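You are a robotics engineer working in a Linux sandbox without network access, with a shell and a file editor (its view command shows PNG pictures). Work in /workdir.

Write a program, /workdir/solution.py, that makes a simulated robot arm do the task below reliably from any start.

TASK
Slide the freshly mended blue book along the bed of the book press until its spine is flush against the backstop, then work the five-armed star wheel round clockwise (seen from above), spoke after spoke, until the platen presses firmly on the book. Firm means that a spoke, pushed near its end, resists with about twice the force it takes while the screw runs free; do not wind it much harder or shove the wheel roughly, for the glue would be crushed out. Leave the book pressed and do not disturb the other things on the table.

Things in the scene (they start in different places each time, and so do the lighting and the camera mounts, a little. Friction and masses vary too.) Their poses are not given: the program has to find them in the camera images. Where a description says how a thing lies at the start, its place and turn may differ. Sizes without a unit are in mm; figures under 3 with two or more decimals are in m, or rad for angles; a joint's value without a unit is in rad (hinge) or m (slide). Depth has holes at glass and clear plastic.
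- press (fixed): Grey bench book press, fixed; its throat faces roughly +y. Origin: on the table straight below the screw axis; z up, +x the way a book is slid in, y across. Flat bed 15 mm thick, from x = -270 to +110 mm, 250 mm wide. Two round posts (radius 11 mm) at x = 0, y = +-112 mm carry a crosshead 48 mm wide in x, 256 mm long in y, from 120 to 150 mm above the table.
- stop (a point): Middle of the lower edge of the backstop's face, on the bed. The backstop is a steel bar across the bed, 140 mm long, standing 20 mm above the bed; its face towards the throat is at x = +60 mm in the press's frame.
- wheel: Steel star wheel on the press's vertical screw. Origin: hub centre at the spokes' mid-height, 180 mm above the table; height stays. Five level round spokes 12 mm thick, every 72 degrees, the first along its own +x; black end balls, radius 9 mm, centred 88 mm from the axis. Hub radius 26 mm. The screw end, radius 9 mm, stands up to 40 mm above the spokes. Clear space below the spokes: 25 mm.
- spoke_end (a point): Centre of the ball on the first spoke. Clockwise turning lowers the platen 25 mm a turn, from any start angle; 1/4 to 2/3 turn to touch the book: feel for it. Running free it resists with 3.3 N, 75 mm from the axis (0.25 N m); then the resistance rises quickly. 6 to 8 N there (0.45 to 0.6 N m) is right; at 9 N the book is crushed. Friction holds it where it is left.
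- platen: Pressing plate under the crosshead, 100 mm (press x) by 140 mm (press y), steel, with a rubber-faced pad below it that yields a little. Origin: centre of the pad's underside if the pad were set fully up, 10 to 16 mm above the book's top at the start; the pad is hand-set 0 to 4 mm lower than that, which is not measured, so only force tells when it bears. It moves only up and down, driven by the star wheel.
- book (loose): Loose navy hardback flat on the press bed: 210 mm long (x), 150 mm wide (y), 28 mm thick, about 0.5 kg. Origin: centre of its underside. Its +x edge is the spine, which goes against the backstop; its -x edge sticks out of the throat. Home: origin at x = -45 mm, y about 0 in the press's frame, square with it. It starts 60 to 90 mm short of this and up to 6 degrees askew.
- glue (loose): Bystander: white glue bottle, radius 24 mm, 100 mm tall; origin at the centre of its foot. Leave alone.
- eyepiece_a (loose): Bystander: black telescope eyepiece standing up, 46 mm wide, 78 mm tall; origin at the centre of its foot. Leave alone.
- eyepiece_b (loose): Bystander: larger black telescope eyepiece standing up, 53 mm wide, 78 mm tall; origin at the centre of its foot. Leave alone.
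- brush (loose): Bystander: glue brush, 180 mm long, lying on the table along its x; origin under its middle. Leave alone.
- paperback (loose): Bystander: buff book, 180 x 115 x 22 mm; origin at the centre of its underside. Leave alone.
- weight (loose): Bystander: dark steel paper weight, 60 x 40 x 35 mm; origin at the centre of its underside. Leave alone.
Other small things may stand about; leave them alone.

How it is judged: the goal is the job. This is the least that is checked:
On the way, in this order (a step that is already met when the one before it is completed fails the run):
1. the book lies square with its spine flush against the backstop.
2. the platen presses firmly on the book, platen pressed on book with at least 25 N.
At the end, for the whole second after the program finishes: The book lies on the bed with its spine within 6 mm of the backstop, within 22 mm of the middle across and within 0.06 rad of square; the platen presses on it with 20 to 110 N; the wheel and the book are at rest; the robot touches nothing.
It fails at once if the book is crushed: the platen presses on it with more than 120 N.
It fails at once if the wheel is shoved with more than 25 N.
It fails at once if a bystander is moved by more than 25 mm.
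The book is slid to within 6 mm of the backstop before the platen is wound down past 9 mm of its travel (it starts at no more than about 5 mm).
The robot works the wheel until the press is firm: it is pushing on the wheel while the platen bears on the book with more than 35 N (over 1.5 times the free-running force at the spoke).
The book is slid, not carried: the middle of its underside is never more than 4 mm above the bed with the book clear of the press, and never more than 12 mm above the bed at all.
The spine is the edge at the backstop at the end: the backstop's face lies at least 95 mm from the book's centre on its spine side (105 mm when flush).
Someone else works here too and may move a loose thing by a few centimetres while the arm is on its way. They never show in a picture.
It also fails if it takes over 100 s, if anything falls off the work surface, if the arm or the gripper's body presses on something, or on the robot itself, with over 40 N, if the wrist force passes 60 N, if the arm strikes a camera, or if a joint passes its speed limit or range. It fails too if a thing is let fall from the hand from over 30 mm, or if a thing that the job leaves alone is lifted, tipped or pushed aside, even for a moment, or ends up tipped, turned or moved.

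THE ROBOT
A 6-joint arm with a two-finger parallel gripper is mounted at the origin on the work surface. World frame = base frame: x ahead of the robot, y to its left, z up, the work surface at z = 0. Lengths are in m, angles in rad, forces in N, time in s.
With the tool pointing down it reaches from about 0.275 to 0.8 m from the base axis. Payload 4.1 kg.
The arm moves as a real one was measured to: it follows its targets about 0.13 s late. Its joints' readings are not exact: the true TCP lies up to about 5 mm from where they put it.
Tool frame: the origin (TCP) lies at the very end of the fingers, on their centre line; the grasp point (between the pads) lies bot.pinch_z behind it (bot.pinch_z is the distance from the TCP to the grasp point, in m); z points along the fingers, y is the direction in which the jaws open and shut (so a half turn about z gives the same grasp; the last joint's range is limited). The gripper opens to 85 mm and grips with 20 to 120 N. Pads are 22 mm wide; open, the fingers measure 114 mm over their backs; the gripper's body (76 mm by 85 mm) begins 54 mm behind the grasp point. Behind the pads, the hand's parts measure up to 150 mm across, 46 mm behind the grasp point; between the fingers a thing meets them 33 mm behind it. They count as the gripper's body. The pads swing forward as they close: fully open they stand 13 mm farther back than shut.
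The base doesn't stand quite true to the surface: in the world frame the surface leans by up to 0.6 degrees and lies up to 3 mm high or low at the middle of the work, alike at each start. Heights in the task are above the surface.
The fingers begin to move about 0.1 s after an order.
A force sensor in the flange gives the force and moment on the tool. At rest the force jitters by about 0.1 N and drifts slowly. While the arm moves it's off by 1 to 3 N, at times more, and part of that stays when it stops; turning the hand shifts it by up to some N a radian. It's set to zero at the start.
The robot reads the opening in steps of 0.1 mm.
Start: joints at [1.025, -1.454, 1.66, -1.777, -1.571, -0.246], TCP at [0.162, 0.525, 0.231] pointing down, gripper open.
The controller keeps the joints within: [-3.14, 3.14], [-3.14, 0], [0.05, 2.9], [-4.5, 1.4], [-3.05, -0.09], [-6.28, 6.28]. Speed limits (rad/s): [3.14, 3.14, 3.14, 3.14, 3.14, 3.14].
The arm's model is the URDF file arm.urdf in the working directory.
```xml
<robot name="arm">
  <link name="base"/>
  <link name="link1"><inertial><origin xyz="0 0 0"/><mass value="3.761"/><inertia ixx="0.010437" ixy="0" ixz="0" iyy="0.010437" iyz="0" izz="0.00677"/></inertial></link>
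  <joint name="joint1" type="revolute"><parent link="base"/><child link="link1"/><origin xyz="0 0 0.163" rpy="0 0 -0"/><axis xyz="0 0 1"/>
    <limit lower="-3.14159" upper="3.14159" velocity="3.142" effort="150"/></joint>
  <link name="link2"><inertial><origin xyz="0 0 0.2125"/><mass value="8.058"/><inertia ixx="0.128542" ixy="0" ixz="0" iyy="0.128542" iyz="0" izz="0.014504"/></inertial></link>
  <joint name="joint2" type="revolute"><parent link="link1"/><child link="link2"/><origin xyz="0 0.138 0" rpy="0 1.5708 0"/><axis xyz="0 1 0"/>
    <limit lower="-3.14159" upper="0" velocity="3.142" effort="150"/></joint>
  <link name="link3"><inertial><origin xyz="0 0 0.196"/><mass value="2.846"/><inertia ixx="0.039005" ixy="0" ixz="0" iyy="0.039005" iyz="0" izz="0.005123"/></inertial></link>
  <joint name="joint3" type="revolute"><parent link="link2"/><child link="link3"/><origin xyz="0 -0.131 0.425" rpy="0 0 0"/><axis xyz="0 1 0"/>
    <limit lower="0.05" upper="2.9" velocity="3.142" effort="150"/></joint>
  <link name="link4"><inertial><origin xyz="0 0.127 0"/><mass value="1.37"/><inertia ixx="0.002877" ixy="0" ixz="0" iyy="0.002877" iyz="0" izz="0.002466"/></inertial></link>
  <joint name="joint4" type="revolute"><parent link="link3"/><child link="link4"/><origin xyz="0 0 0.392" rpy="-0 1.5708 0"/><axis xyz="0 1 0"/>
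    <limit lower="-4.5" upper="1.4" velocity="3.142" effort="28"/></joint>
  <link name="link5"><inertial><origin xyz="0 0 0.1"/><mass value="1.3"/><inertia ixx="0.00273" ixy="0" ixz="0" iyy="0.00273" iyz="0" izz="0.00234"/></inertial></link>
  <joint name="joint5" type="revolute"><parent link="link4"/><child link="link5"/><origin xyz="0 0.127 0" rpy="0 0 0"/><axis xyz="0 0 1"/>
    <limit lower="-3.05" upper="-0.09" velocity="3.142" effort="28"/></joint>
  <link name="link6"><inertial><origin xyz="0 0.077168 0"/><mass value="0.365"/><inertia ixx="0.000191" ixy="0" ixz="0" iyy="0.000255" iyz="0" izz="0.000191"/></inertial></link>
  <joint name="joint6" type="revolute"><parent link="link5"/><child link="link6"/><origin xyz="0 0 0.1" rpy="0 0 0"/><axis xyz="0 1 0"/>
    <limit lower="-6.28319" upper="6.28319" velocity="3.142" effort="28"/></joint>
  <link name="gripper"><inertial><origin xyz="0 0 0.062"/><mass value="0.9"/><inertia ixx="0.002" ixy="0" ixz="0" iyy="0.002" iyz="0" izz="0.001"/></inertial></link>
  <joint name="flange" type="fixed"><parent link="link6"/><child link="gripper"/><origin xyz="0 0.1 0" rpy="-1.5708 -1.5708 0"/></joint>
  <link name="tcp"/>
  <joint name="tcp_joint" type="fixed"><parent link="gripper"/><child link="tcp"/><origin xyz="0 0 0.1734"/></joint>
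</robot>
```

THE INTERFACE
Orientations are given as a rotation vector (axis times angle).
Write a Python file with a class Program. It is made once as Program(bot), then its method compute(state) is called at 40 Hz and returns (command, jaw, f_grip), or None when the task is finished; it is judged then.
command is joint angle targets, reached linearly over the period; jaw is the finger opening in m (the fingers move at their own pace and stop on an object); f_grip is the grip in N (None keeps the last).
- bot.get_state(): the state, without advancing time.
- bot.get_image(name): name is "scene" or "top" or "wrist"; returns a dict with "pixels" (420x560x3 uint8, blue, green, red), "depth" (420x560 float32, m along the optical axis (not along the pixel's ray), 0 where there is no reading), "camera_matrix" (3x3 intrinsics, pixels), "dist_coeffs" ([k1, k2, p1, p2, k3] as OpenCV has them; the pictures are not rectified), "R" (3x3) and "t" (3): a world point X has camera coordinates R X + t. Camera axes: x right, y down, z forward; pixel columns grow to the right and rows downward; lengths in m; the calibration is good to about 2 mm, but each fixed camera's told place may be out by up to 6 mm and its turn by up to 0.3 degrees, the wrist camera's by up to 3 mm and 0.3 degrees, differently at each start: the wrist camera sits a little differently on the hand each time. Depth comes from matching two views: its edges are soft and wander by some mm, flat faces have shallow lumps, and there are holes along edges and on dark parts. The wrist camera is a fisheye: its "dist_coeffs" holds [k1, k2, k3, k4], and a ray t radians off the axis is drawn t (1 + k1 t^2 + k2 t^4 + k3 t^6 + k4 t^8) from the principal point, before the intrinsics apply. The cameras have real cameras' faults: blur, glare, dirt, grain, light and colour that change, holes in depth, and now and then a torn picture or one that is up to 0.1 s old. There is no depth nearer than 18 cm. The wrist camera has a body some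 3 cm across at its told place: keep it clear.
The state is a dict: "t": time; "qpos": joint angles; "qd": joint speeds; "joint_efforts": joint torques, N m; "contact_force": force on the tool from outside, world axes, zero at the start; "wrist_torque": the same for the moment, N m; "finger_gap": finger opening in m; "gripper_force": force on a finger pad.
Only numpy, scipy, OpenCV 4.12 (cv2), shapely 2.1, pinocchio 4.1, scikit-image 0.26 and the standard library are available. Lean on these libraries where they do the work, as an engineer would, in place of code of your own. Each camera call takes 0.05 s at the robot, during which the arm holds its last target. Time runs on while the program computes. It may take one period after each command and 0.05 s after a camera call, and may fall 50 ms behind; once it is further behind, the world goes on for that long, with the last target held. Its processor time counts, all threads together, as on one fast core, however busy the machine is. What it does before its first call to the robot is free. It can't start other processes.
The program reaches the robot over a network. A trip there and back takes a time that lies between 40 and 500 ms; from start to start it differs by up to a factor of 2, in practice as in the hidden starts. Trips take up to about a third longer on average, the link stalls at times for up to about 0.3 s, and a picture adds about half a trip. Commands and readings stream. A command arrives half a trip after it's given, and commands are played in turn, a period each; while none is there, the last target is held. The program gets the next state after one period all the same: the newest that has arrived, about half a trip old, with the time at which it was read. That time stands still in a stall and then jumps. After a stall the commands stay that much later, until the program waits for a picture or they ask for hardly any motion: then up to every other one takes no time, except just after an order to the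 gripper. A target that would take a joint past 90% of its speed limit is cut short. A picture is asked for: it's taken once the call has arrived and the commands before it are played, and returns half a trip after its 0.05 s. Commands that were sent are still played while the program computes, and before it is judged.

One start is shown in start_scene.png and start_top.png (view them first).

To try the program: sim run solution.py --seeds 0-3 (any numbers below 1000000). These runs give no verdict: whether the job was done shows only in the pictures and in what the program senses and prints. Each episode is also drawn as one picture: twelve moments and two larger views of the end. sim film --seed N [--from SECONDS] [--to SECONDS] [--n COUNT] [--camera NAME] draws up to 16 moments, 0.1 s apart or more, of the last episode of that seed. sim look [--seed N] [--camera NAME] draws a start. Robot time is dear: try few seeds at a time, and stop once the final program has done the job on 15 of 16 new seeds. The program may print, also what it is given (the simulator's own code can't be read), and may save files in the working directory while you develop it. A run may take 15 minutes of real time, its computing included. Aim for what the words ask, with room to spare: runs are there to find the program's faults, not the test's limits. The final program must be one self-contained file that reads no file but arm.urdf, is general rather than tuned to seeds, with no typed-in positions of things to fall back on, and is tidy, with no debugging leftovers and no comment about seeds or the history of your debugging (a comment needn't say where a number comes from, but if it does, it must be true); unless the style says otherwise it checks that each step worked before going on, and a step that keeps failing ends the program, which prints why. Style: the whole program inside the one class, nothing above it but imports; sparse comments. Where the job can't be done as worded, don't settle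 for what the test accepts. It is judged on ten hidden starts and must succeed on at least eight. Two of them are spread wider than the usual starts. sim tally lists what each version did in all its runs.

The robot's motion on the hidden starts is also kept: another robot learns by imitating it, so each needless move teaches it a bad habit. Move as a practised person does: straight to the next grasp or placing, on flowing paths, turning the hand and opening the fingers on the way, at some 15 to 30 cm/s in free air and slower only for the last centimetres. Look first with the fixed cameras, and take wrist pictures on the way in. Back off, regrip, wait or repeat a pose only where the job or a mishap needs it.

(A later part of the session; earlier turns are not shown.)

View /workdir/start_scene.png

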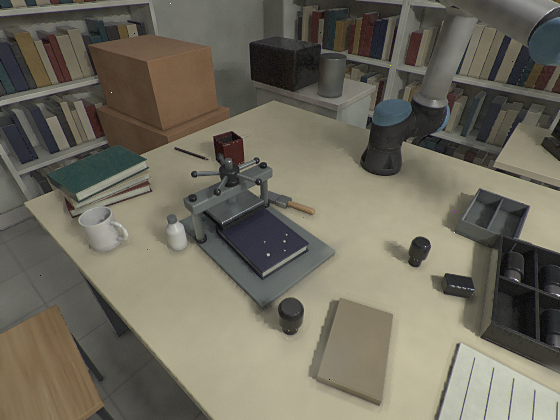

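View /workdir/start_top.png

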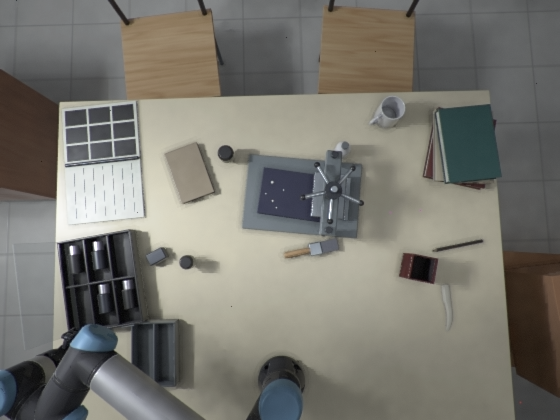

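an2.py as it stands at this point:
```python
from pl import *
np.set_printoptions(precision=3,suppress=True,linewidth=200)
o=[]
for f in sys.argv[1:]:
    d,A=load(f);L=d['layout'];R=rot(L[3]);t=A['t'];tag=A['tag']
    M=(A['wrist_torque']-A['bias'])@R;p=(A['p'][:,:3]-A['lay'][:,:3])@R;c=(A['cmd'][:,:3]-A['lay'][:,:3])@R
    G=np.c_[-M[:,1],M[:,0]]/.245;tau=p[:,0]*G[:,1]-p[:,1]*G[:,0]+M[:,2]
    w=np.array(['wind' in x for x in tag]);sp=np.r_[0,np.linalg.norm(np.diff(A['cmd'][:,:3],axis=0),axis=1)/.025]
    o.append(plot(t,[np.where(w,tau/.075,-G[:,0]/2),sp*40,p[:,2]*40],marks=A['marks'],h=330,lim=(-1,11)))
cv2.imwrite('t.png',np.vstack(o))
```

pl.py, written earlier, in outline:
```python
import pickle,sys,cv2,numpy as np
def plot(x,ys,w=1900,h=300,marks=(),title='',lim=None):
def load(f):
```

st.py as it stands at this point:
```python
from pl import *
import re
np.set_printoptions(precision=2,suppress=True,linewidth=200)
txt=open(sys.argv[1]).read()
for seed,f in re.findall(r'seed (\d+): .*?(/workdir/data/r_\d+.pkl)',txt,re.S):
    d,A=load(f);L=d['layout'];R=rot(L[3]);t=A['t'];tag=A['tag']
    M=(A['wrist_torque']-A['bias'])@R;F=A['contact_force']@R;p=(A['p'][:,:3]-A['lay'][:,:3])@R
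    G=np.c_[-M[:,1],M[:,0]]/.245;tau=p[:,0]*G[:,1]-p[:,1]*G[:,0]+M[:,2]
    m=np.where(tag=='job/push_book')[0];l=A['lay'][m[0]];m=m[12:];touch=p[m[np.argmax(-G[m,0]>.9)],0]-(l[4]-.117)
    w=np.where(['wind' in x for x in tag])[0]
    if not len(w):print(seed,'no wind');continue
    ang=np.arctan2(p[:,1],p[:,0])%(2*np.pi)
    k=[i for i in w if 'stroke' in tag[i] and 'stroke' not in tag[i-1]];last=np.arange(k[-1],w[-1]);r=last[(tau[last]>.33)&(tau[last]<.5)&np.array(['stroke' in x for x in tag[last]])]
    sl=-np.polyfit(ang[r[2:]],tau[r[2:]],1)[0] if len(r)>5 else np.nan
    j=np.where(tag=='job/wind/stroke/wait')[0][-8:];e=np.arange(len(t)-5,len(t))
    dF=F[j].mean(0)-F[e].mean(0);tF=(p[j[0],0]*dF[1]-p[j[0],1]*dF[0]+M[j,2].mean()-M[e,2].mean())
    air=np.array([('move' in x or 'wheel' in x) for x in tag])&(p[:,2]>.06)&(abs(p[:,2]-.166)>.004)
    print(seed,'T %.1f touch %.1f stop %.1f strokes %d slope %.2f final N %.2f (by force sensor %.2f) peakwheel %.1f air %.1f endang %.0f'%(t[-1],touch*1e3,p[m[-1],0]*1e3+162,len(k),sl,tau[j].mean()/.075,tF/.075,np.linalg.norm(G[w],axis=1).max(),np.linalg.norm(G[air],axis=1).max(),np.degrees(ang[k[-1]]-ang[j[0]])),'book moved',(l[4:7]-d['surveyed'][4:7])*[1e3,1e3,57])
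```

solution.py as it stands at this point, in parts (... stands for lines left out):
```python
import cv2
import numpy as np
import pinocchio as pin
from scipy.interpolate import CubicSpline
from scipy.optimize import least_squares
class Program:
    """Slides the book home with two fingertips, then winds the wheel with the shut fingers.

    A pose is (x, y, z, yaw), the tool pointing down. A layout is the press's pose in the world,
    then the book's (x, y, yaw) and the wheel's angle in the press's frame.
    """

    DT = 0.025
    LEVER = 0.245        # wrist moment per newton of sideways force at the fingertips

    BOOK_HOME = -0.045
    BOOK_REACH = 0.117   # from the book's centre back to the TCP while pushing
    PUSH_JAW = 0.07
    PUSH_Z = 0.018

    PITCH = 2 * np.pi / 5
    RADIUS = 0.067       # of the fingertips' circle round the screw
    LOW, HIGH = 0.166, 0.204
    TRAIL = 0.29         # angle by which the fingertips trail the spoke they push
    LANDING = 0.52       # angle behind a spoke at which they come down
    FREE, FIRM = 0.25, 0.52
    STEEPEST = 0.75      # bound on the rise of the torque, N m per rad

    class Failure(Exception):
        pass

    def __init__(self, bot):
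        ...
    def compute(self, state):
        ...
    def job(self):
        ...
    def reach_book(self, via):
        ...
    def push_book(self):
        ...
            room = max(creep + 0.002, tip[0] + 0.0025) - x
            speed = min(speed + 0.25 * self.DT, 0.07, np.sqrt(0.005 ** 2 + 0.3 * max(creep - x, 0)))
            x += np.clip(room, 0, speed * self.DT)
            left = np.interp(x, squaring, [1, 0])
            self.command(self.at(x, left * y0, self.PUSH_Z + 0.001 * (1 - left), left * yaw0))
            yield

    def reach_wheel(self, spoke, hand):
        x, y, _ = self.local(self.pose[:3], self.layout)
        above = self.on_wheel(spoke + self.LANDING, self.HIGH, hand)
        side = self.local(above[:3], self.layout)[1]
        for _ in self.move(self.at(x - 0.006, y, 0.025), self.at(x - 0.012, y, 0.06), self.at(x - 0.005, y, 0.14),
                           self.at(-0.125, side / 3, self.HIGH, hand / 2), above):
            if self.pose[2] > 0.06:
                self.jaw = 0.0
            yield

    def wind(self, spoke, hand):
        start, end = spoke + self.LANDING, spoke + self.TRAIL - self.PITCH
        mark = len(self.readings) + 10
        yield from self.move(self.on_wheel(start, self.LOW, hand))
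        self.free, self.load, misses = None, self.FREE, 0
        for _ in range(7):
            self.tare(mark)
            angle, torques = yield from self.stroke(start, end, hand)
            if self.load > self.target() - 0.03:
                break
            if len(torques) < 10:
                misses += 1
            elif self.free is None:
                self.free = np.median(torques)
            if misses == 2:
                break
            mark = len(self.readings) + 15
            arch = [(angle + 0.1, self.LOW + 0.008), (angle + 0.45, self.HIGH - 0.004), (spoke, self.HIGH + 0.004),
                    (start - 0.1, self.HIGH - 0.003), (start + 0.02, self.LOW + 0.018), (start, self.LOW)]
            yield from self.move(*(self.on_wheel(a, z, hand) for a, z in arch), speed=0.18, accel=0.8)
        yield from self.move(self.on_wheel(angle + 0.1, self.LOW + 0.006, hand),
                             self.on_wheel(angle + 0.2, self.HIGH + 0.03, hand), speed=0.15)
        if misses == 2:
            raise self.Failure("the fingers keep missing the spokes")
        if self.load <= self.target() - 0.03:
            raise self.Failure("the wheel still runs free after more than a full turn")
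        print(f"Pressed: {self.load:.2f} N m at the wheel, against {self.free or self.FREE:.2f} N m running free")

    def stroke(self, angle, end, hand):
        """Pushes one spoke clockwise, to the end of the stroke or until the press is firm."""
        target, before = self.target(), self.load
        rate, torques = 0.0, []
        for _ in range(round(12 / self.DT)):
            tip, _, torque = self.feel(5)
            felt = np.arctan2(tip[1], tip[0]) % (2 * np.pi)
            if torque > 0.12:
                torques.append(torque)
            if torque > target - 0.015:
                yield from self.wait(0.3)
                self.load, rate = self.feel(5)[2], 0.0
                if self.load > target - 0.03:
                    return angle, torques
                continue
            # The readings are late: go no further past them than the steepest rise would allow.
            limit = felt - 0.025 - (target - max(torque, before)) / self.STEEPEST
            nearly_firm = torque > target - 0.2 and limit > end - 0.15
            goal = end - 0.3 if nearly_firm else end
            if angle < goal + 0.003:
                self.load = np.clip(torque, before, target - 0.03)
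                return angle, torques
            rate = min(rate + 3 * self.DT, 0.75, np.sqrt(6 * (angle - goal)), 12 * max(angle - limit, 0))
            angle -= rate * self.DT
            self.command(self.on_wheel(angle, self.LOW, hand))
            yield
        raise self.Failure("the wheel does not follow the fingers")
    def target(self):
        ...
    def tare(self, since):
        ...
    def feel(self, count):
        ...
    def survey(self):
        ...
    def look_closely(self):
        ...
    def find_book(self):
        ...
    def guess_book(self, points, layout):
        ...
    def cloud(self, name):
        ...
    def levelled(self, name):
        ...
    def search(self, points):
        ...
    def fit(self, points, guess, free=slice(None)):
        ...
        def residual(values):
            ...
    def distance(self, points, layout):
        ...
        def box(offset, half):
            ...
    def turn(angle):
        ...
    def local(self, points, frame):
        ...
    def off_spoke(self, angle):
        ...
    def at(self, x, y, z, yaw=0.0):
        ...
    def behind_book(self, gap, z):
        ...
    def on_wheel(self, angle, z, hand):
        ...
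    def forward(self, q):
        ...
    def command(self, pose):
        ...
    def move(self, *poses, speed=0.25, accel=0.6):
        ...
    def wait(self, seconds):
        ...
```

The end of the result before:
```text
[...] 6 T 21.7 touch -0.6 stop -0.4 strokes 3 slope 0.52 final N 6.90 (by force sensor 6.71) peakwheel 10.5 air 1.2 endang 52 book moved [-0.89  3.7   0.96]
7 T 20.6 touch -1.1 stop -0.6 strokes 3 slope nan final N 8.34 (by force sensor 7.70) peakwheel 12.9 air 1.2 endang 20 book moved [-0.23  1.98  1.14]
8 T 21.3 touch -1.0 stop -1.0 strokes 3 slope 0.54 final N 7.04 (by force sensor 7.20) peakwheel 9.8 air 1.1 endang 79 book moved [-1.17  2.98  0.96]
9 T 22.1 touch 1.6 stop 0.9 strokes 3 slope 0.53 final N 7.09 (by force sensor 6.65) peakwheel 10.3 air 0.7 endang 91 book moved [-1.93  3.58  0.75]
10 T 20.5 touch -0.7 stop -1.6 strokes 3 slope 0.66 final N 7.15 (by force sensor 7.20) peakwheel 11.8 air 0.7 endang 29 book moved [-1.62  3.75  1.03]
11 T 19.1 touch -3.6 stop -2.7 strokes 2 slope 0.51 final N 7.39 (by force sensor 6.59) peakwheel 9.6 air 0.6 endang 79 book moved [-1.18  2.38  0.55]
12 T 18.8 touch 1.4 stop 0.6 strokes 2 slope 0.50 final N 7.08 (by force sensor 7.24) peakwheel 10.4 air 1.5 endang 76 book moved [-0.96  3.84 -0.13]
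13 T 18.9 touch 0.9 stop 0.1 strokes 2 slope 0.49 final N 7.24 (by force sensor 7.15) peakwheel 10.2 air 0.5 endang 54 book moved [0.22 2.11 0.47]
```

```bash
cd /workdir; python an2.py $(grep -o '/workdir/data/r_.*pkl' log2.txt | sed -n '2p;4p;5p;6p')
```

View /workdir/t.png

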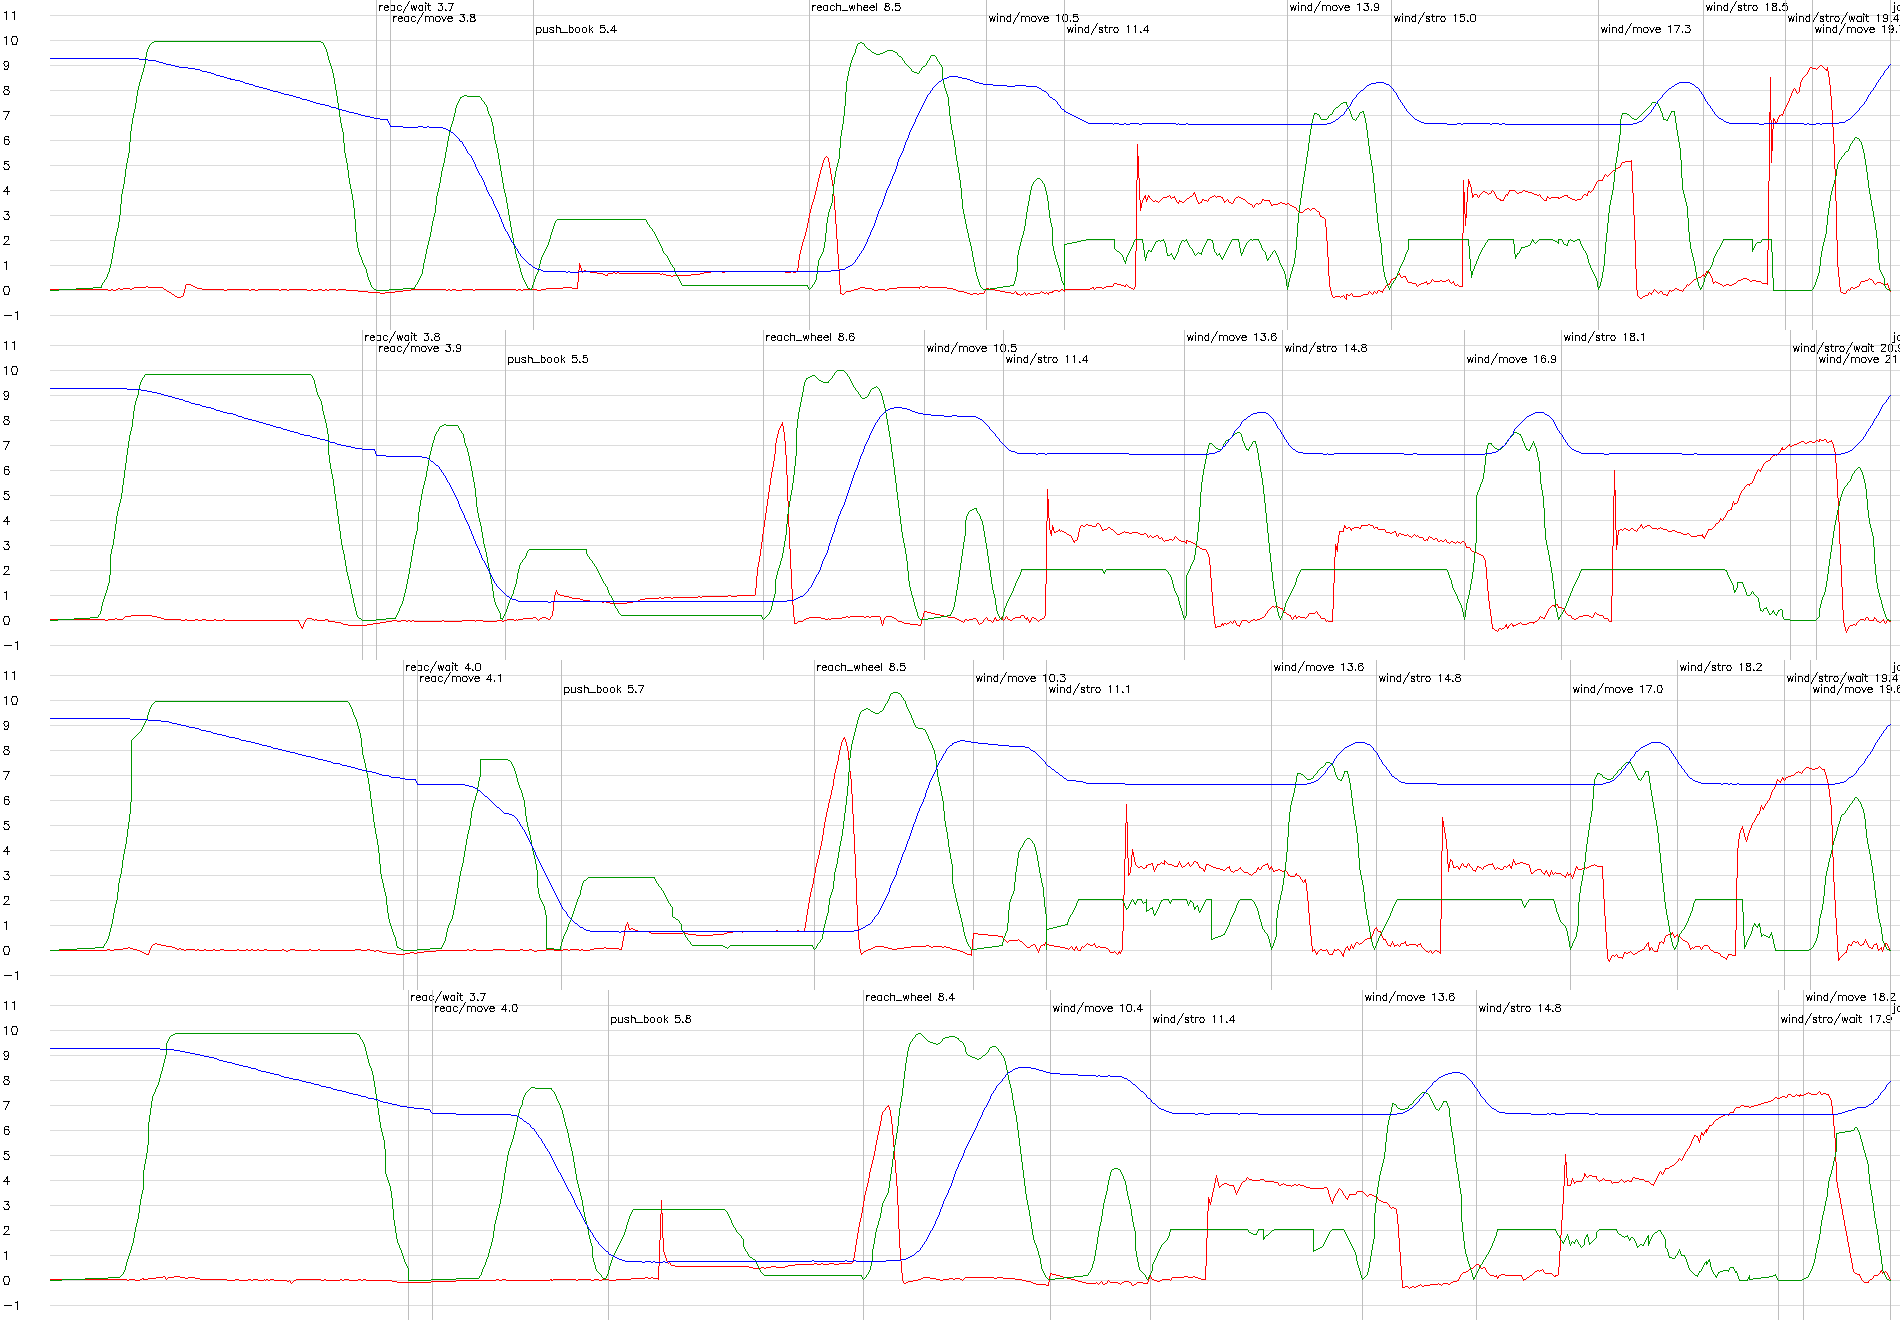

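```bash
cd /workdir; cat > an3.py <<'E'
from pl import *
import re
np.set_printoptions(precision=3,suppress=True,linewidth=200)
txt=open('log1.txt').read()+open('log2.txt').read();XX=[];YY=[];o=[]
for seed,f in re.findall(r'seed (\d+): .*?(/workdir/data/r_\d+.pkl)',txt,re.S):
    d,A=load(f);_,u=np.unique(A['t'],return_index=True);A={k:v[u] for k,v in A.items() if k!='marks'};L=d['layout'];R=rot(L[3]);t=A['t'];tag=A['tag']
    M=(A['wrist_torque'])@R;F=A['contact_force']@R;p=(A['p'][:,:3]-A['lay'][:,:3])@R;ang=np.arctan2(p[:,1],p[:,0])%(2*np.pi)
    k=[i for i in range(len(t)) if 'stroke' in tag[i] and 'stroke' not in tag[i-1]]
    X=[];Y=[];row=[]
    for n,i in enumerate(k):
        c=i+np.argmax(np.linalg.norm(M[i:,:2]-M[i,:2],axis=1)>.5);e=c+4+np.argmax(np.linalg.norm(M[c+4:,:2]-M[i,:2],axis=1)<.5)
        dM=M[c+6:e-4]-M[c-9:c-2].mean(0);dF=F[c+6:e-4]-F[c-9:c-2].mean(0);H=rot(A['p'][c,3]-L[3])
        X.append(dM@H);Y.append(dF@H)
        if n==0:
            q=p[c+6:e-4];G=np.c_[-dM[:,1],dM[:,0]]/.245;tau=q[:,0]*G[:,1]-q[:,1]*G[:,0]+dM[:,2];tf=q[:,0]*dF[:,1]-q[:,1]*dF[:,0]+dM[:,2]
            w=-np.gradient(ang,t)[c+6:e-4];a=ang[c+6:e-4]
            o.append(plot(np.degrees(a[0]-a),[tau/.075,tf/.075,w*2,dM[:,2]/.075+1,dF[:,2]],w=470,h=330,lim=(-1,5),title=seed+' hand %.0f'%np.degrees(A['p'][c,3]-L[3]-np.pi)))
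    X=np.vstack(X);Y=np.vstack(Y);co=np.linalg.lstsq(np.c_[-X[:,1],X[:,0]],Y,rcond=None)[0];XX.append(X);YY.append(Y);print(seed,(co*.245).ravel(),L[2])
X=np.vstack(XX);Y=np.vstack(YY);print(np.linalg.lstsq(np.c_[-X[:,1],X[:,0],X[:,2]],Y,rcond=None)[0]*.245)
cv2.imwrite('t.png',np.vstack([np.hstack(o[i:i+4]) for i in (0,4,8)]))
E
python an3.py
```

View /workdir/t.png

```text
2 [ 0.995 -0.016 -0.061  0.002  0.976 -0.   ] 0.0055543185776038995
3 [ 0.997 -0.013 -0.003  0.1    0.93   0.072] 0.007909588878451317
4 [ 1.017  0.008 -0.056  0.068  0.981  0.014] 0.003788064699605247
5 [ 1.004 -0.017  0.013  0.042  0.955  0.07 ] 0.004046620071009649
6 [ 0.97  -0.006 -0.016  0.033  0.954  0.012] 0.007490823037826247
7 [ 0.911 -0.031 -0.066  0.069  0.959  0.05 ] 0.006622529570385889
8 [0.987 0.009 0.002 0.06  0.968 0.059] 0.004490433401513298
9 [ 0.938 -0.019  0.017  0.045  0.954  0.067] 0.006150169480739017
10 [ 1.023  0.003 -0.137  0.081  0.931  0.064] 0.004695339140239225
11 [ 0.947 -0.043  0.017  0.016  0.956  0.021] 0.004113209675650232
12 [ 0.923  0.033 -0.015  0.021  0.935  0.095] 0.006758665667071992
13 [ 0.935  0.012 -0.072  0.036  0.962  0.031] 0.0074740744653051154
[[ 0.948  0.011 -0.027]
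 [ 0.054  0.933  0.037]
 [ 0.415 -0.699 -0.39 ]]
```

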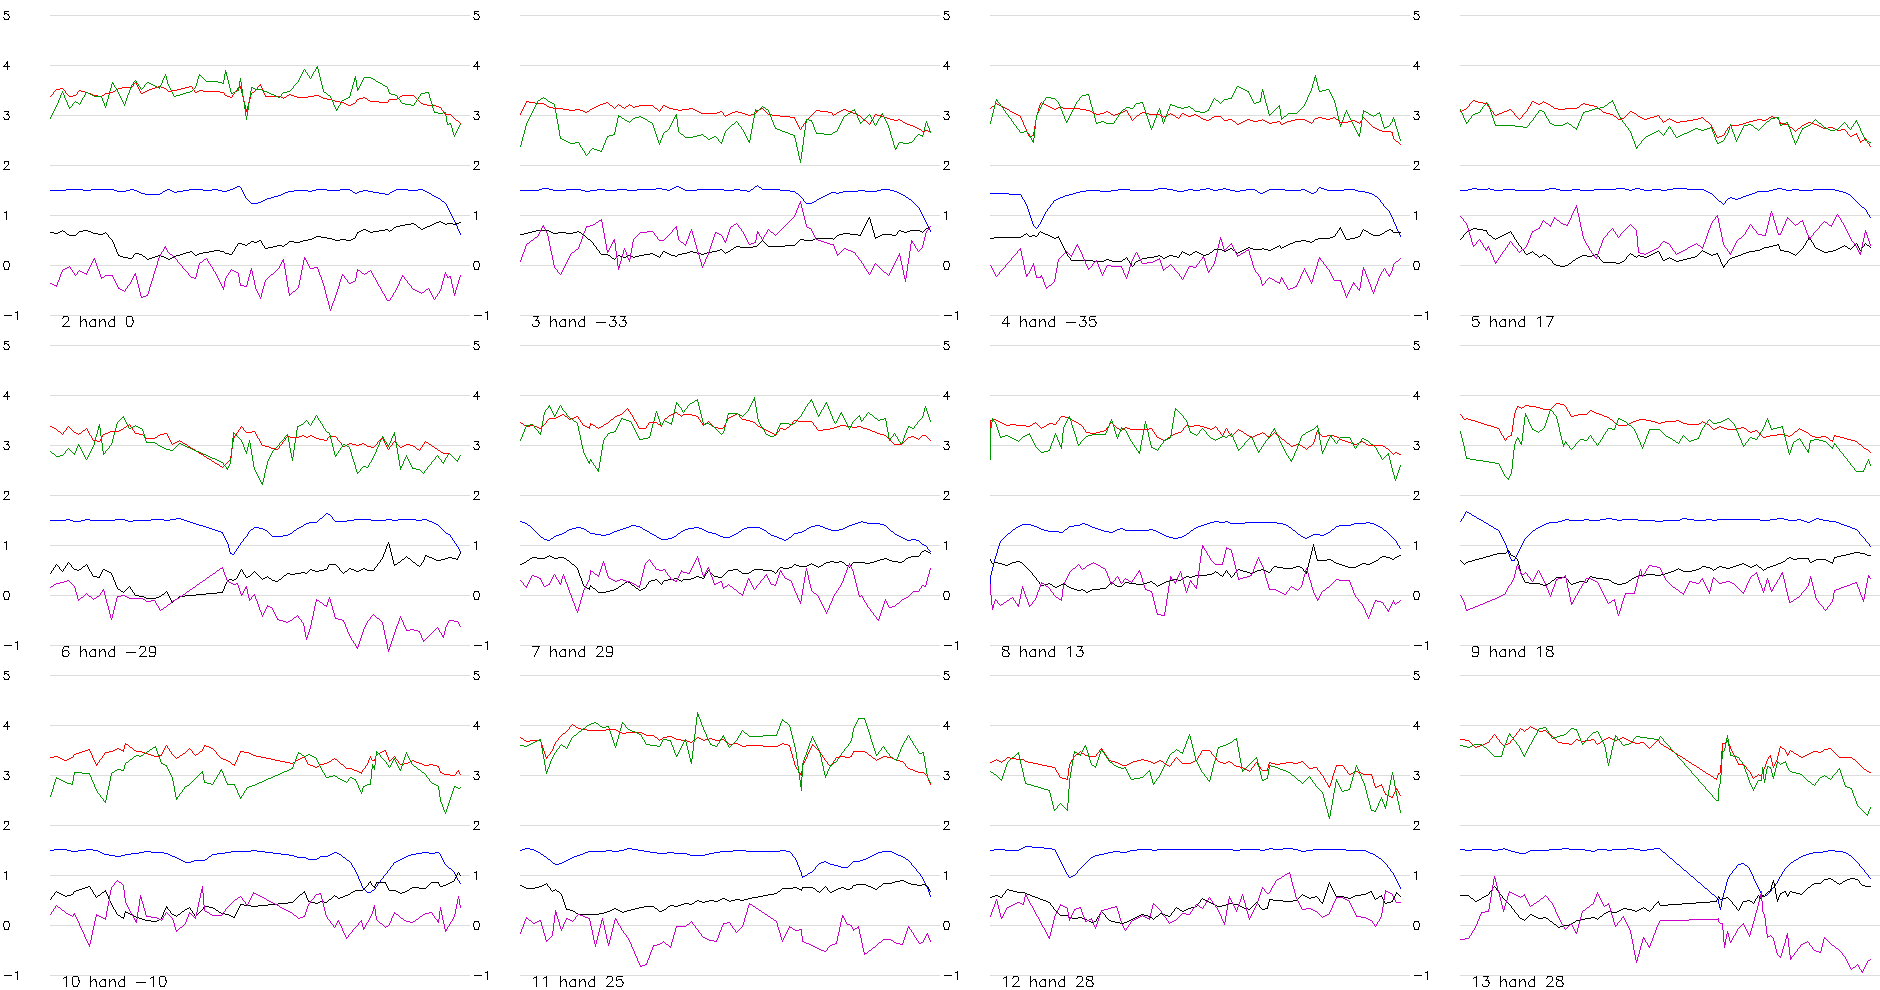

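```bash
cd /workdir; cat > an4.py <<'E'
from pl import *
import re
np.set_printoptions(precision=4,suppress=True,linewidth=200)
txt=''.join(open(f).read() for f in sys.argv[1:]);D=[]
for seed,f in re.findall(r'seed (\d+): .*?(/workdir/data/r_\d+.pkl)',txt,re.S):
    d,A=load(f);_,u=np.unique(A['t'],return_index=True);A={k:v[u] for k,v in A.items() if k!='marks'};L=d['layout'];t=A['t'];tag=A['tag']
    M=A['wrist_torque'];p=A['p'][:,:3]-L[:3];ang=np.unwrap(np.arctan2(p[:,1],p[:,0]))
    k=[i for i in range(len(t)) if 'stroke' in tag[i] and 'stroke' not in tag[i-1]]
    i=k[0];c=i+np.argmax(np.linalg.norm(M[i:,:2]-M[i,:2],axis=1)>.5);e=c+4+np.argmax(np.linalg.norm(M[c+4:,:2]-M[i,:2],axis=1)<.5)
    s=slice(c+6,e-3);dM=M[s]-M[c-6:c-1].mean(0);G=np.c_[-dM[:,1],dM[:,0]]/.258;w=-np.gradient(ang,t)[s]
    first=A['lay'][A['lay'][:,0]>0][0]
    D.append((seed,p[s],G,dM[:,2],w,L,first,A['p'][c,3]))
for name in('wrist','fixed','mid'):
  X=[];Y=[];I=[]
  for n,(seed,p,G,mz,w,L,first,h) in enumerate(D):
    q=p+{'wrist':0,'fixed':1,'mid':.5}[name]*(L[:3]-first[:3]);Y.append(q[:,0]*G[:,1]-q[:,1]*G[:,0]+mz);X.append(np.c_[w*0+1,w,G[:,1],-G[:,0]]);I+=[n]*len(w)
  X=np.vstack(X);Y=np.hstack(Y);I=np.array(I);co=np.linalg.lstsq(X,Y,rcond=None)[0];r=Y-X@co
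  print(name,co,r.std(),Y.mean(),Y.std(),np.array([r[I==n].mean() for n in range(len(D))]))
print(np.array([(d[5]-d[6])[:3] for d in D]).T)
E
python an4.py log1.txt log2.txt
```

```text
wrist [ 0.1935  0.0151 -0.0071  0.0046] 0.01653997845523032 0.22941852970374854 0.02163007179505482 [ 0.012  -0.005  -0.0087 -0.032   0.0027  0.0049 -0.0051  0.0007  0.0146  0.0187 -0.0147  0.0101]
fixed [0.1929 0.0326 0.     0.0019] 0.012040105049657848 0.22170657478937217 0.012854421986014886 [-0.0096  0.0048  0.0024 -0.0115  0.0068 -0.0032  0.0107 -0.0012  0.004   0.0039 -0.0097  0.0014]
mid [ 0.1932  0.0239 -0.0036  0.0033] 0.012712115583743086 0.22556255224656033 0.014879296739428238 [ 0.0012 -0.0001 -0.0031 -0.0218  0.0047  0.0009  0.0028 -0.0002  0.0093  0.0113 -0.0122  0.0057]
[[ 0.0009  0.0021  0.0083  0.0043  0.0069  0.0097  0.0028  0.006   0.0035  0.0122  0.0028  0.0088]
 [-0.0059  0.0035  0.0029  0.0051  0.0016  0.0004  0.0021 -0.0005 -0.0027 -0.0014 -0.0012 -0.001 ]
 [ 0.0057  0.0078  0.0039  0.0043  0.0073  0.007   0.005   0.0061  0.0046  0.0042  0.0068  0.0073]]
```

```bash
cd /workdir; python - <<'E'
s=open('an4.py').read()
s=s.replace("('wrist','fixed','mid')","('wrist','fixed','mix')").replace("q=p+{'wrist':0,'fixed':1,'mid':.5}[name]*(L[:3]-first[:3])","ey=rot(L[3])[:,1];dl=L[:3]-first[:3];q=p+{'wrist':0*dl,'fixed':dl,'mix':ey*(ey@dl)}[name]")
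s=s.replace("    first=","    m=np.where(tag=='job/wind/move')[0][0];b=np.median(M[m+3:m+12],axis=0);print(seed,'prec',M[c-6:c-1].mean(0)-b,'arch',A['bias'][-1]-b,'end',M[-6:].mean(0)-b)\n    first=")
open('an4.py','w').write(s)
E
python an4.py log1.txt log2.txt
```

```text
2 prec [-0.0033  0.0087 -0.0109] arch [ 0.0143 -0.0509 -0.0044] end [ 0.0097  0.0154 -0.0076]
3 prec [0.0019 0.0238 0.0034] arch [-0.0021 -0.0403 -0.0008] end [ 0.0217  0.0225 -0.0016]
4 prec [-0.0123  0.0131  0.0012] arch [-0.0228 -0.0414  0.0007] end [-0.003   0.0117 -0.0035]
5 prec [-0.059   0.031   0.0156] arch [-0.0078 -0.0381  0.0114] end [-0.0039  0.0281 -0.0015]
6 prec [-0.009   0.029   0.0002] arch [ 0.0161 -0.0457  0.0077] end [ 0.0175 -0.0005  0.0083]
7 prec [-0.0257  0.0102  0.0084] arch [ 0.0304 -0.023   0.0031] end [-0.0133  0.0099  0.0055]
8 prec [-0.0073  0.0068  0.0014] arch [ 0.0378 -0.0122  0.0003] end [ 0.025   0.0392 -0.0025]
9 prec [-0.0103  0.0063 -0.0026] arch [0.0385 0.0147 0.0037] end [0.0178 0.0061 0.0021]
10 prec [ 0.0068 -0.0021 -0.0214] arch [ 0.0197 -0.0391 -0.0048] end [ 0.0161  0.0052 -0.0104]
11 prec [-0.0046  0.0139  0.0019] arch [ 0.0147 -0.0363 -0.001 ] end [0.0177 0.0343 0.0023]
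12 prec [ 0.0026 -0.0033 -0.0008] arch [ 0.0139  0.008  -0.0066] end [-0.0041  0.007  -0.0042]
13 prec [-0.0128  0.0136 -0.0099] arch [ 0.0338 -0.0311  0.0014] end [ 0.0097  0.0314 -0.0041]
wrist [ 0.1935  0.0151 -0.0071  0.0046] 0.01653997845523032 0.22941852970374854 0.02163007179505482 [ 0.012  -0.005  -0.0087 -0.032   0.0027  0.0049 -0.0051  0.0007  0.0146  0.0187 -0.0147  0.0101]
fixed [0.1929 0.0326 0.     0.0019] 0.012040105049657848 0.22170657478937217 0.012854421986014886 [-0.0096  0.0048  0.0024 -0.0115  0.0068 -0.0032  0.0107 -0.0012  0.004   0.0039 -0.0097  0.0014]
mix [ 0.1891  0.026  -0.0007  0.0033] 0.014425906109785214 0.21917313605606772 0.015109038549949827 [ 0.0147 -0.0051 -0.0053 -0.0271  0.0032 -0.0047  0.0066  0.0056  0.0143  0.     -0.0058  0.0021]
[[ 0.0009  0.0021  0.0083  0.0043  0.0069  0.0097  0.0028  0.006   0.0035  0.0122  0.0028  0.0088]
 [-0.0059  0.0035  0.0029  0.0051  0.0016  0.0004  0.0021 -0.0005 -0.0027 -0.0014 -0.0012 -0.001 ]
 [ 0.0057  0.0078  0.0039  0.0043  0.0073  0.007   0.005   0.0061  0.0046  0.0042  0.0068  0.0073]]
```

```bash
cd /workdir; python - <<'E'
s=open('solution.py').read()
a=s.index("    def wind(");b=s.index("    # Touch")
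s=s[:a]+'''    def wind(self, spoke, hand):
        start, end = spoke + self.LANDING, spoke + self.TRAIL - self.PITCH
        mark = len(self.readings) + 3
        yield from self.move(self.on_wheel(start, self.LOW, hand))
        self.tare(mark)
        load = self.FREE
        for _ in range(6):
            angle, torque, touched = yield from self.stroke(start, end, hand, load)
            if torque >= self.FIRM or not touched:
                break
            arch = [(angle + 0.1, self.LOW + 0.008), (angle + 0.45, self.HIGH - 0.004), (spoke, self.HIGH + 0.004),
                    (start - 0.1, self.HIGH - 0.003), (start + 0.02, self.LOW + 0.018), (start, self.LOW)]
            for _ in self.move(*(self.on_wheel(a, z, hand) for a, z in arch), speed=0.18, accel=0.8):
                # The last readings of the stroke only arrive now.
                load = max(load, self.feel(5)[2])
                yield
        yield from self.move(self.on_wheel(angle + 0.1, self.LOW + 0.006, hand),
                             self.on_wheel(angle + 0.2, self.HIGH + 0.03, hand), speed=0.15)
        if not touched:
            raise self.Failure("the fingers missed the spoke")
        if torque < self.FIRM:
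            raise self.Failure("the press is not firm after more than a full turn")
        print(f"Pressed, with {torque:.2f} N m on the wheel")

    def stroke(self, angle, end, hand, load):
        """Pushes one spoke clockwise, to the end of the stroke or until the press is firm."""
        rate, touched = 0.0, False
        for _ in range(round(12 / self.DT)):
            tip, _, torque = self.feel(5)
            touched |= torque > self.FREE / 2
            if torque >= self.FIRM:
                yield from self.wait(0.3)
                rate, torque = 0.0, self.feel(5)[2]
                if torque >= self.FIRM - 0.02:
                    return angle, max(torque, self.FIRM), True
                continue
            # The readings are late: go no further past them than the steepest rise would allow.
            felt = np.arctan2(tip[1], tip[0]) % (2 * np.pi)
            limit = felt - 0.04 - max(self.FIRM - max(torque, load), 0) / self.STEEPEST
            nearly_firm = torque > self.FREE + 0.08 and limit > end - 0.15
            goal = end - 0.3 if nearly_firm else end
            if angle < goal + 0.003:
                return angle, torque, touched
            rate = min(rate + 3 * self.DT, 0.7, np.sqrt(6 * (angle - goal)), 12 * max(angle - limit, 0))
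            angle -= rate * self.DT
            self.command(self.on_wheel(angle, self.LOW, hand))
            yield
        raise self.Failure("the wheel does not follow the fingers")

'''+s[b:]
s=s.replace('''                if torque >= self.FIRM - 0.02:
                    return angle, max(torque, self.FIRM), True
''','''                if torque >= self.ENOUGH:
                    return angle, torque, True
''')
s=s.replace("if torque >= self.FIRM or not touched","if torque >= self.ENOUGH or not touched").replace("        if torque < self.FIRM:\n            raise","        if torque < self.ENOUGH:\n            raise")
s=s.replace("FREE, FIRM = 0.25, 0.52","FREE, ENOUGH, FIRM = 0.23, 0.47, 0.49  # torques on the wheel").replace("LEVER = 0.245","LEVER = 0.258")
s=s.replace('''    def reach_wheel(self, spoke, hand):
''','''    def reach_wheel(self, spoke, hand):
        # The fixed cameras see the screw itself; the wrist camera saw only the far end of the bed.
        self.layout[:2] = self.axis
''')
s=s.replace('''b[4:]]
                return''','''b[4:]]
                self.axis = self.layout[:2].copy()
                return''')
open('solution.py','w').write(s)
E
sed -i 's/\.245/.258/g' st.py an2.py
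cat solution.py wrap.txt > dev.py; sim run dev.py --seeds 7,14,15,16,17,18,19,20 > log3.txt || echo fail; grep -v -e printed -e drawn -e /data/ -e '  fit' log3.txt | sed 's/(forces.*limit)//'; python st.py log3.txt; python an4.py log3.txt | tail -6
```

```text
seed 7: ran (22.72 s, 0.42 s of it while the program computed)
  peaks : {'wrist_N': 11.6, 'joint_speed': 0.33}
    Book -2.3 mm short, -2.4 mm across, -0.015 rad askew
    Pressed, with 0.51 N m on the wheel
seed 14: ran (22.91 s, 0.33 s of it while the program computed)
  peaks : {'wrist_N': 14.76, 'joint_speed': 0.25}
    Book -1.4 mm short, -1.4 mm across, -0.020 rad askew
    Pressed, with 0.50 N m on the wheel
seed 15: ran (23.0 s, 0.48 s of it while the program computed)
  peaks : {'wrist_N': 14.4, 'joint_speed': 0.19}
    Book -3.2 mm short, -2.1 mm across, -0.015 rad askew
    Pressed, with 0.51 N m on the wheel
seed 16: ran (23.74 s, 0.37 s of it while the program computed)
  peaks : {'wrist_N': 22.85, 'joint_speed': 0.27}
    Book -3.2 mm short, -4.7 mm across, -0.011 rad askew
    Pressed, with 0.51 N m on the wheel
seed 17: ran (24.57 s, 0.59 s of it while the program computed)
  peaks : {'wrist_N': 14.77, 'joint_speed': 0.23}
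    Book -2.9 mm short, -1.0 mm across, -0.008 rad askew
    Pressed, with 0.51 N m on the wheel
seed 18: ran (26.01 s, 0.5 s of it while the program computed)
  peaks : {'wrist_N': 12.45, 'joint_speed': 0.26}
    Book -3.1 mm short, -5.3 mm across, -0.013 rad askew
    Pressed, with 0.50 N m on the wheel
seed 19: ran (24.19 s, 0.44 s of it while the program computed)
  peaks : {'wrist_N': 13.44, 'joint_speed': 0.18}
    Book -2.9 mm short, -0.3 mm across, -0.010 rad askew
    Pressed, with 0.50 N m on the wheel
seed 20: ran (22.93 s, 0.43 s of it while the program computed)
  peaks : {'wrist_N': 15.87, 'joint_speed': 0.22}
    Book -2.3 mm short, -2.0 mm across, -0.010 rad askew
    Pressed, with 0.53 N m on the wheel
8 run
7 T 21.2 touch -1.1 stop -0.6 strokes 3 slope 0.56 final N 6.75 (by force sensor 6.81) peakwheel 11.6 air 1.2 endang 32 book moved [-0.23  1.98  1.14]
14 T 21.2 touch -1.1 stop -0.5 strokes 3 slope 0.57 final N 6.65 (by force sensor 6.70) peakwheel 11.1 air 1.0 endang 50 book moved [-0.13  2.31  0.8 ]
15 T 21.4 touch 0.5 stop 0.0 strokes 3 slope 0.55 final N 6.74 (by force sensor 6.85) peakwheel 10.8 air 1.3 endang 37 book moved [-2.49  0.44  0.47]
16 T 22.2 touch -3.3 stop -2.5 strokes 3 slope 0.56 final N 6.80 (by force sensor 7.21) peakwheel 10.7 air 0.6 endang 68 book moved [-3.77  4.03 -0.24]
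17 T 23.0 touch 0.7 stop 2.1 strokes 3 slope 0.59 final N 6.73 (by force sensor 6.80) peakwheel 10.3 air 1.4 endang 69 book moved [-0.73  1.54  0.7 ]
18 T 24.4 touch -2.0 stop -1.9 strokes 4 slope 0.60 final N 6.66 (by force sensor 6.77) peakwheel 10.7 air 1.2 endang 35 book moved [-1.27  2.77 -0.04]
19 T 22.6 touch -0.1 stop 0.5 strokes 3 slope 0.56 final N 6.76 (by force sensor 6.79) peakwheel 10.6 air 1.1 endang 36 book moved [-0.98 -0.09 -0.05]
20 T 21.3 touch 0.6 stop 0.5 strokes 3 slope 0.71 final N 7.00 (by force sensor 7.19) peakwheel 10.9 air 1.3 endang 40 book moved [-0.04  4.59  0.61]
wrist [0.1805 0.0612 0.0017 0.0001] 0.018259105018435744 0.21956432378287702 0.019334070049247316 [ 0.0012 -0.0197 -0.0073  0.0062  0.0001 -0.     -0.0148  0.0346]
fixed [0.1805 0.0612 0.0017 0.0001] 0.018259105018435744 0.21956432378287702 0.019334070049247316 [ 0.0012 -0.0197 -0.0073  0.0062  0.0001 -0.     -0.0148  0.0346]
mix [0.1805 0.0612 0.0017 0.0001] 0.018259105018435744 0.21956432378287702 0.019334070049247316 [ 0.0012 -0.0197 -0.0073  0.0062  0.0001 -0.     -0.0148  0.0346]
[[0.     0.     0.     0.     0.     0.     0.     0.    ]
 [0.     0.     0.     0.     0.     0.     0.     0.    ]
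 [0.007  0.0049 0.0086 0.0067 0.0073 0.0071 0.0062 0.0071]]
```

```bash
cd /workdir; python - <<'E'
s=open('solution.py').read()
a=s.index("    def wind(");b=s.index("    # Touch")
s=s[:a]+'''    def wind(self, spoke, hand):
        start, end = spoke + self.LANDING, spoke + self.TRAIL - self.PITCH
        mark = len(self.readings) + 3
        yield from self.move(self.on_wheel(start, self.LOW, hand))
        self.tare(mark)
        free, load, target = None, self.FREE, self.FIRM
        for _ in range(6):
            angle, torques, firm = yield from self.stroke(start, end, hand, load, target)
            if firm or not torques:
                break
            if free is None:
                # The first stroke is less than the quarter turn that always runs free.
                free = np.median(torques)
                load = free
                target += np.clip(free - self.FREE, -0.03, 0.04)
            arch = [(angle + 0.1, self.LOW + 0.008), (angle + 0.45, self.HIGH - 0.004), (spoke, self.HIGH + 0.004),
                    (start - 0.1, self.HIGH - 0.003), (start + 0.02, self.LOW + 0.018), (start, self.LOW)]
            for _ in self.move(*(self.on_wheel(a, z, hand) for a, z in arch), speed=0.18, accel=0.8):
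                # The last readings of the stroke only arrive now.
                load = max(load, self.feel(5)[2])
                yield
        yield from self.move(self.on_wheel(angle + 0.1, self.LOW + 0.006, hand),
                             self.on_wheel(angle + 0.2, self.HIGH + 0.03, hand), speed=0.15)
        if not torques:
            raise self.Failure("the fingers missed the spoke")
        if not firm:
            raise self.Failure("the press is not firm after more than a full turn")
        if free is None:
            raise self.Failure("the wheel jammed before the platen could have reached the book")
        print(f"Pressed: {torques[-1]:.2f} N m on the wheel, against {free:.2f} N m running free")

    def stroke(self, angle, end, hand, load, target):
        """Pushes one spoke clockwise, to the end of the stroke or until the torque reaches the target."""
        rate, torques = 0.0, []
        for _ in range(round(12 / self.DT)):
            tip, _, torque = self.feel(5)
            if torque >= target:
                yield from self.wait(0.3)
                rate, (tip, _, torque) = 0.0, self.feel(5)
                if torque >= target - 0.02:
                    return angle, [*torques, torque], True
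            if torque > self.FREE / 2:
                torques.append(torque)
            # The readings are late: go no further past them than the steepest rise would allow.
            felt = np.arctan2(tip[1], tip[0]) % (2 * np.pi)
            limit = felt - 0.04 - max(target - max(torque, load), 0) / self.STEEPEST
            nearly_firm = torque > target - 0.18 and limit > end - 0.15
            goal = end - 0.3 if nearly_firm else end
            if angle < goal + 0.003:
                return angle, torques, False
            rate = min(rate + 3 * self.DT, 0.7, np.sqrt(6 * (angle - goal)), 12 * max(angle - limit, 0))
            angle -= rate * self.DT
            self.command(self.on_wheel(angle, self.LOW, hand))
            yield
        raise self.Failure("the wheel does not follow the fingers")

'''+s[b:]
s=s.replace("FREE, ENOUGH, FIRM = 0.23, 0.47, 0.49  # torques on the wheel","FREE = 0.22          # torques on the wheel, N m\n    FIRM = 0.49")
s=s.replace("                free = np.median(torques)\n                load = free\n","                load = free = np.median(torques)\n")
open('solution.py','w').write(s)
E
cat > shove.txt <<'E'

_Q = Program
class Program(_Q):
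    def reach_book(s, via):
        if not via:
            bx, by = s.layout[4:6]; sg = 1 if s.layout[7] > 0 else -1
            x = min(bx - 0.012, -0.14); s.jaw = 0
            yield from s.move(s.at(x, by - sg * .1, .15), s.at(x, by - sg * .1, .032))
            yield from s.move(s.at(x, by - sg * .057, .032), speed=.04)
            yield from s.move(s.at(x, by - sg * .065, .04), s.at(x - .02, by - sg * .07, .17)); s.jaw = s.PUSH_JAW
        yield from super().reach_book(via)
E
cat solution.py wrap.txt shove.txt > shove.py; sim run shove.py --seeds 2,3,7,5 > log4.txt; grep -v -e printed -e /data/ log4.txt | sed 's/(forces.*limit)//'; python st.py log4.txt
```

```text
seed 2: ran (34.14 s, 0.65 s of it while the program computed)
  peaks : {'wrist_N': 16.1, 'joint_speed': 0.25}
    fit [ 532.4 -175.9    0.2 -103.3 -118.2    5.4   -3.9  -19.1] 0.805
    fit [ 525.4 -171.    -0.5 -103.3 -113.4   -1.2   -5.8  -19.7] 0.954
    fit [ 532.  -180.3    5.1 -103.3 -108.5  -29.3    1.8  -19.7] 1.0
    fit [ 525.4 -171.3   -0.3 -103.1 -107.8  -31.8    1.2  -19.6] 0.941
    fit [ 525.5 -171.3   -0.2 -103.1  -45.5   -6.6   -3.4  -19.7] 0.958
    Book 0.5 mm short, -6.6 mm across, -0.060 rad askew
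    fit [ 531.3 -180.     5.4 -103.3  -47.    -3.4   -2.4  -19.7] 0.998
    fit [ 525.7 -171.3   -0.3 -103.1  -45.    -5.5   -2.   -19.3] 0.959
    Book 0.0 mm short, -5.5 mm across, -0.034 rad askew
    Pressed: 0.50 N m on the wheel, against 0.21 N m running free
seed 3: ran (28.59 s, 0.68 s of it while the program computed)
  peaks : {'wrist_N': 16.21, 'joint_speed': 0.33}
    fit [ 569.6 -241.9    0.1  -88.  -132.1   -3.5   -4.7   19.7] 0.808
    fit [ 566.6 -237.8    0.1  -87.9 -129.7   -4.5   -3.2   19.2] 0.955
    fit [ 573.7 -237.5    7.3  -87.9 -130.3   25.3   -3.2   19.2] 1.0
    fit [ 566.8 -237.7    0.1  -87.8 -129.2   22.8   -3.6   20. ] 0.942
    fit [ 566.8 -237.3    0.   -87.8  -42.    -1.9   -0.5   18.9] 0.96
    Book -3.0 mm short, -1.9 mm across, -0.008 rad askew
    Pressed: 0.52 N m on the wheel, against 0.24 N m running free
seed 7: ran (27.3 s, 0.49 s of it while the program computed)
  peaks : {'wrist_N': 14.28, 'joint_speed': 0.33}
    fit [ 630.8  -93.    -0.5  -94.6 -137.     6.3   -2.1   11.4] 0.817
    fit [ 628.1  -90.6   -0.2  -94.5 -132.9    1.    -2.9    9.1] 0.963
    fit [ 639.5  -91.4    6.6  -94.5 -132.8   25.5   -2.3    9.1] 1.0
    fit [ 628.   -90.5   -0.3  -94.5 -132.5   24.6   -2.9    9.1] 0.943
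    fit [628.1 -90.4  -0.3 -94.5 -42.2  -2.8  -0.7   9.3] 0.962
    Book -2.8 mm short, -2.8 mm across, -0.012 rad askew
    Pressed: 0.51 N m on the wheel, against 0.22 N m running free
seed 5: stopped at 12.07 s: the force at the wrist passed 60 N (12.07 s, 0.49 s of it while the program computed)
  peaks : {'wrist_N': 62.56, 'joint_speed': 0.25}
    fit [ 659.  -159.4   -0.5  -97.1 -137.2    0.6   -5.2   -4.4] 0.804
    fit [ 659.9 -162.3   -0.   -97.  -132.    -4.2   -4.9   -3.3] 0.958
    fit [ 666.4 -157.4    3.7  -97.  -126.9  -35.9   -1.1   -3.3] 1.0
    fit [ 660.  -162.4   -0.   -97.  -128.5  -40.2   -2.1   -3.4] 0.933
seed 2 drawn, picture: /workdir/pics/film_38_2.png
seed 3 drawn, picture: /workdir/pics/film_38_3.png
seed 5 drawn, picture: /workdir/pics/film_38_5.png
seed 7 drawn, picture: /workdir/pics/film_38_7.png
4 run
2 T 32.5 touch -4.8 stop -4.8 strokes 3 slope 0.51 final N 6.63 (by force sensor 6.41) peakwheel 10.5 air 0.6 endang 60 book moved [  5.68 -30.67   7.05]
3 T 26.9 touch -1.4 stop -0.2 strokes 3 slope 0.62 final N 6.92 (by force sensor 7.10) peakwheel 10.4 air 1.2 endang 51 book moved [ 0.55 27.37 -0.45]
7 T 25.8 touch 0.0 stop -0.4 strokes 3 slope 0.57 final N 6.84 (by force sensor 7.35) peakwheel 11.6 air 1.7 endang 30 book moved [ 0.48 23.67  0.03]
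```

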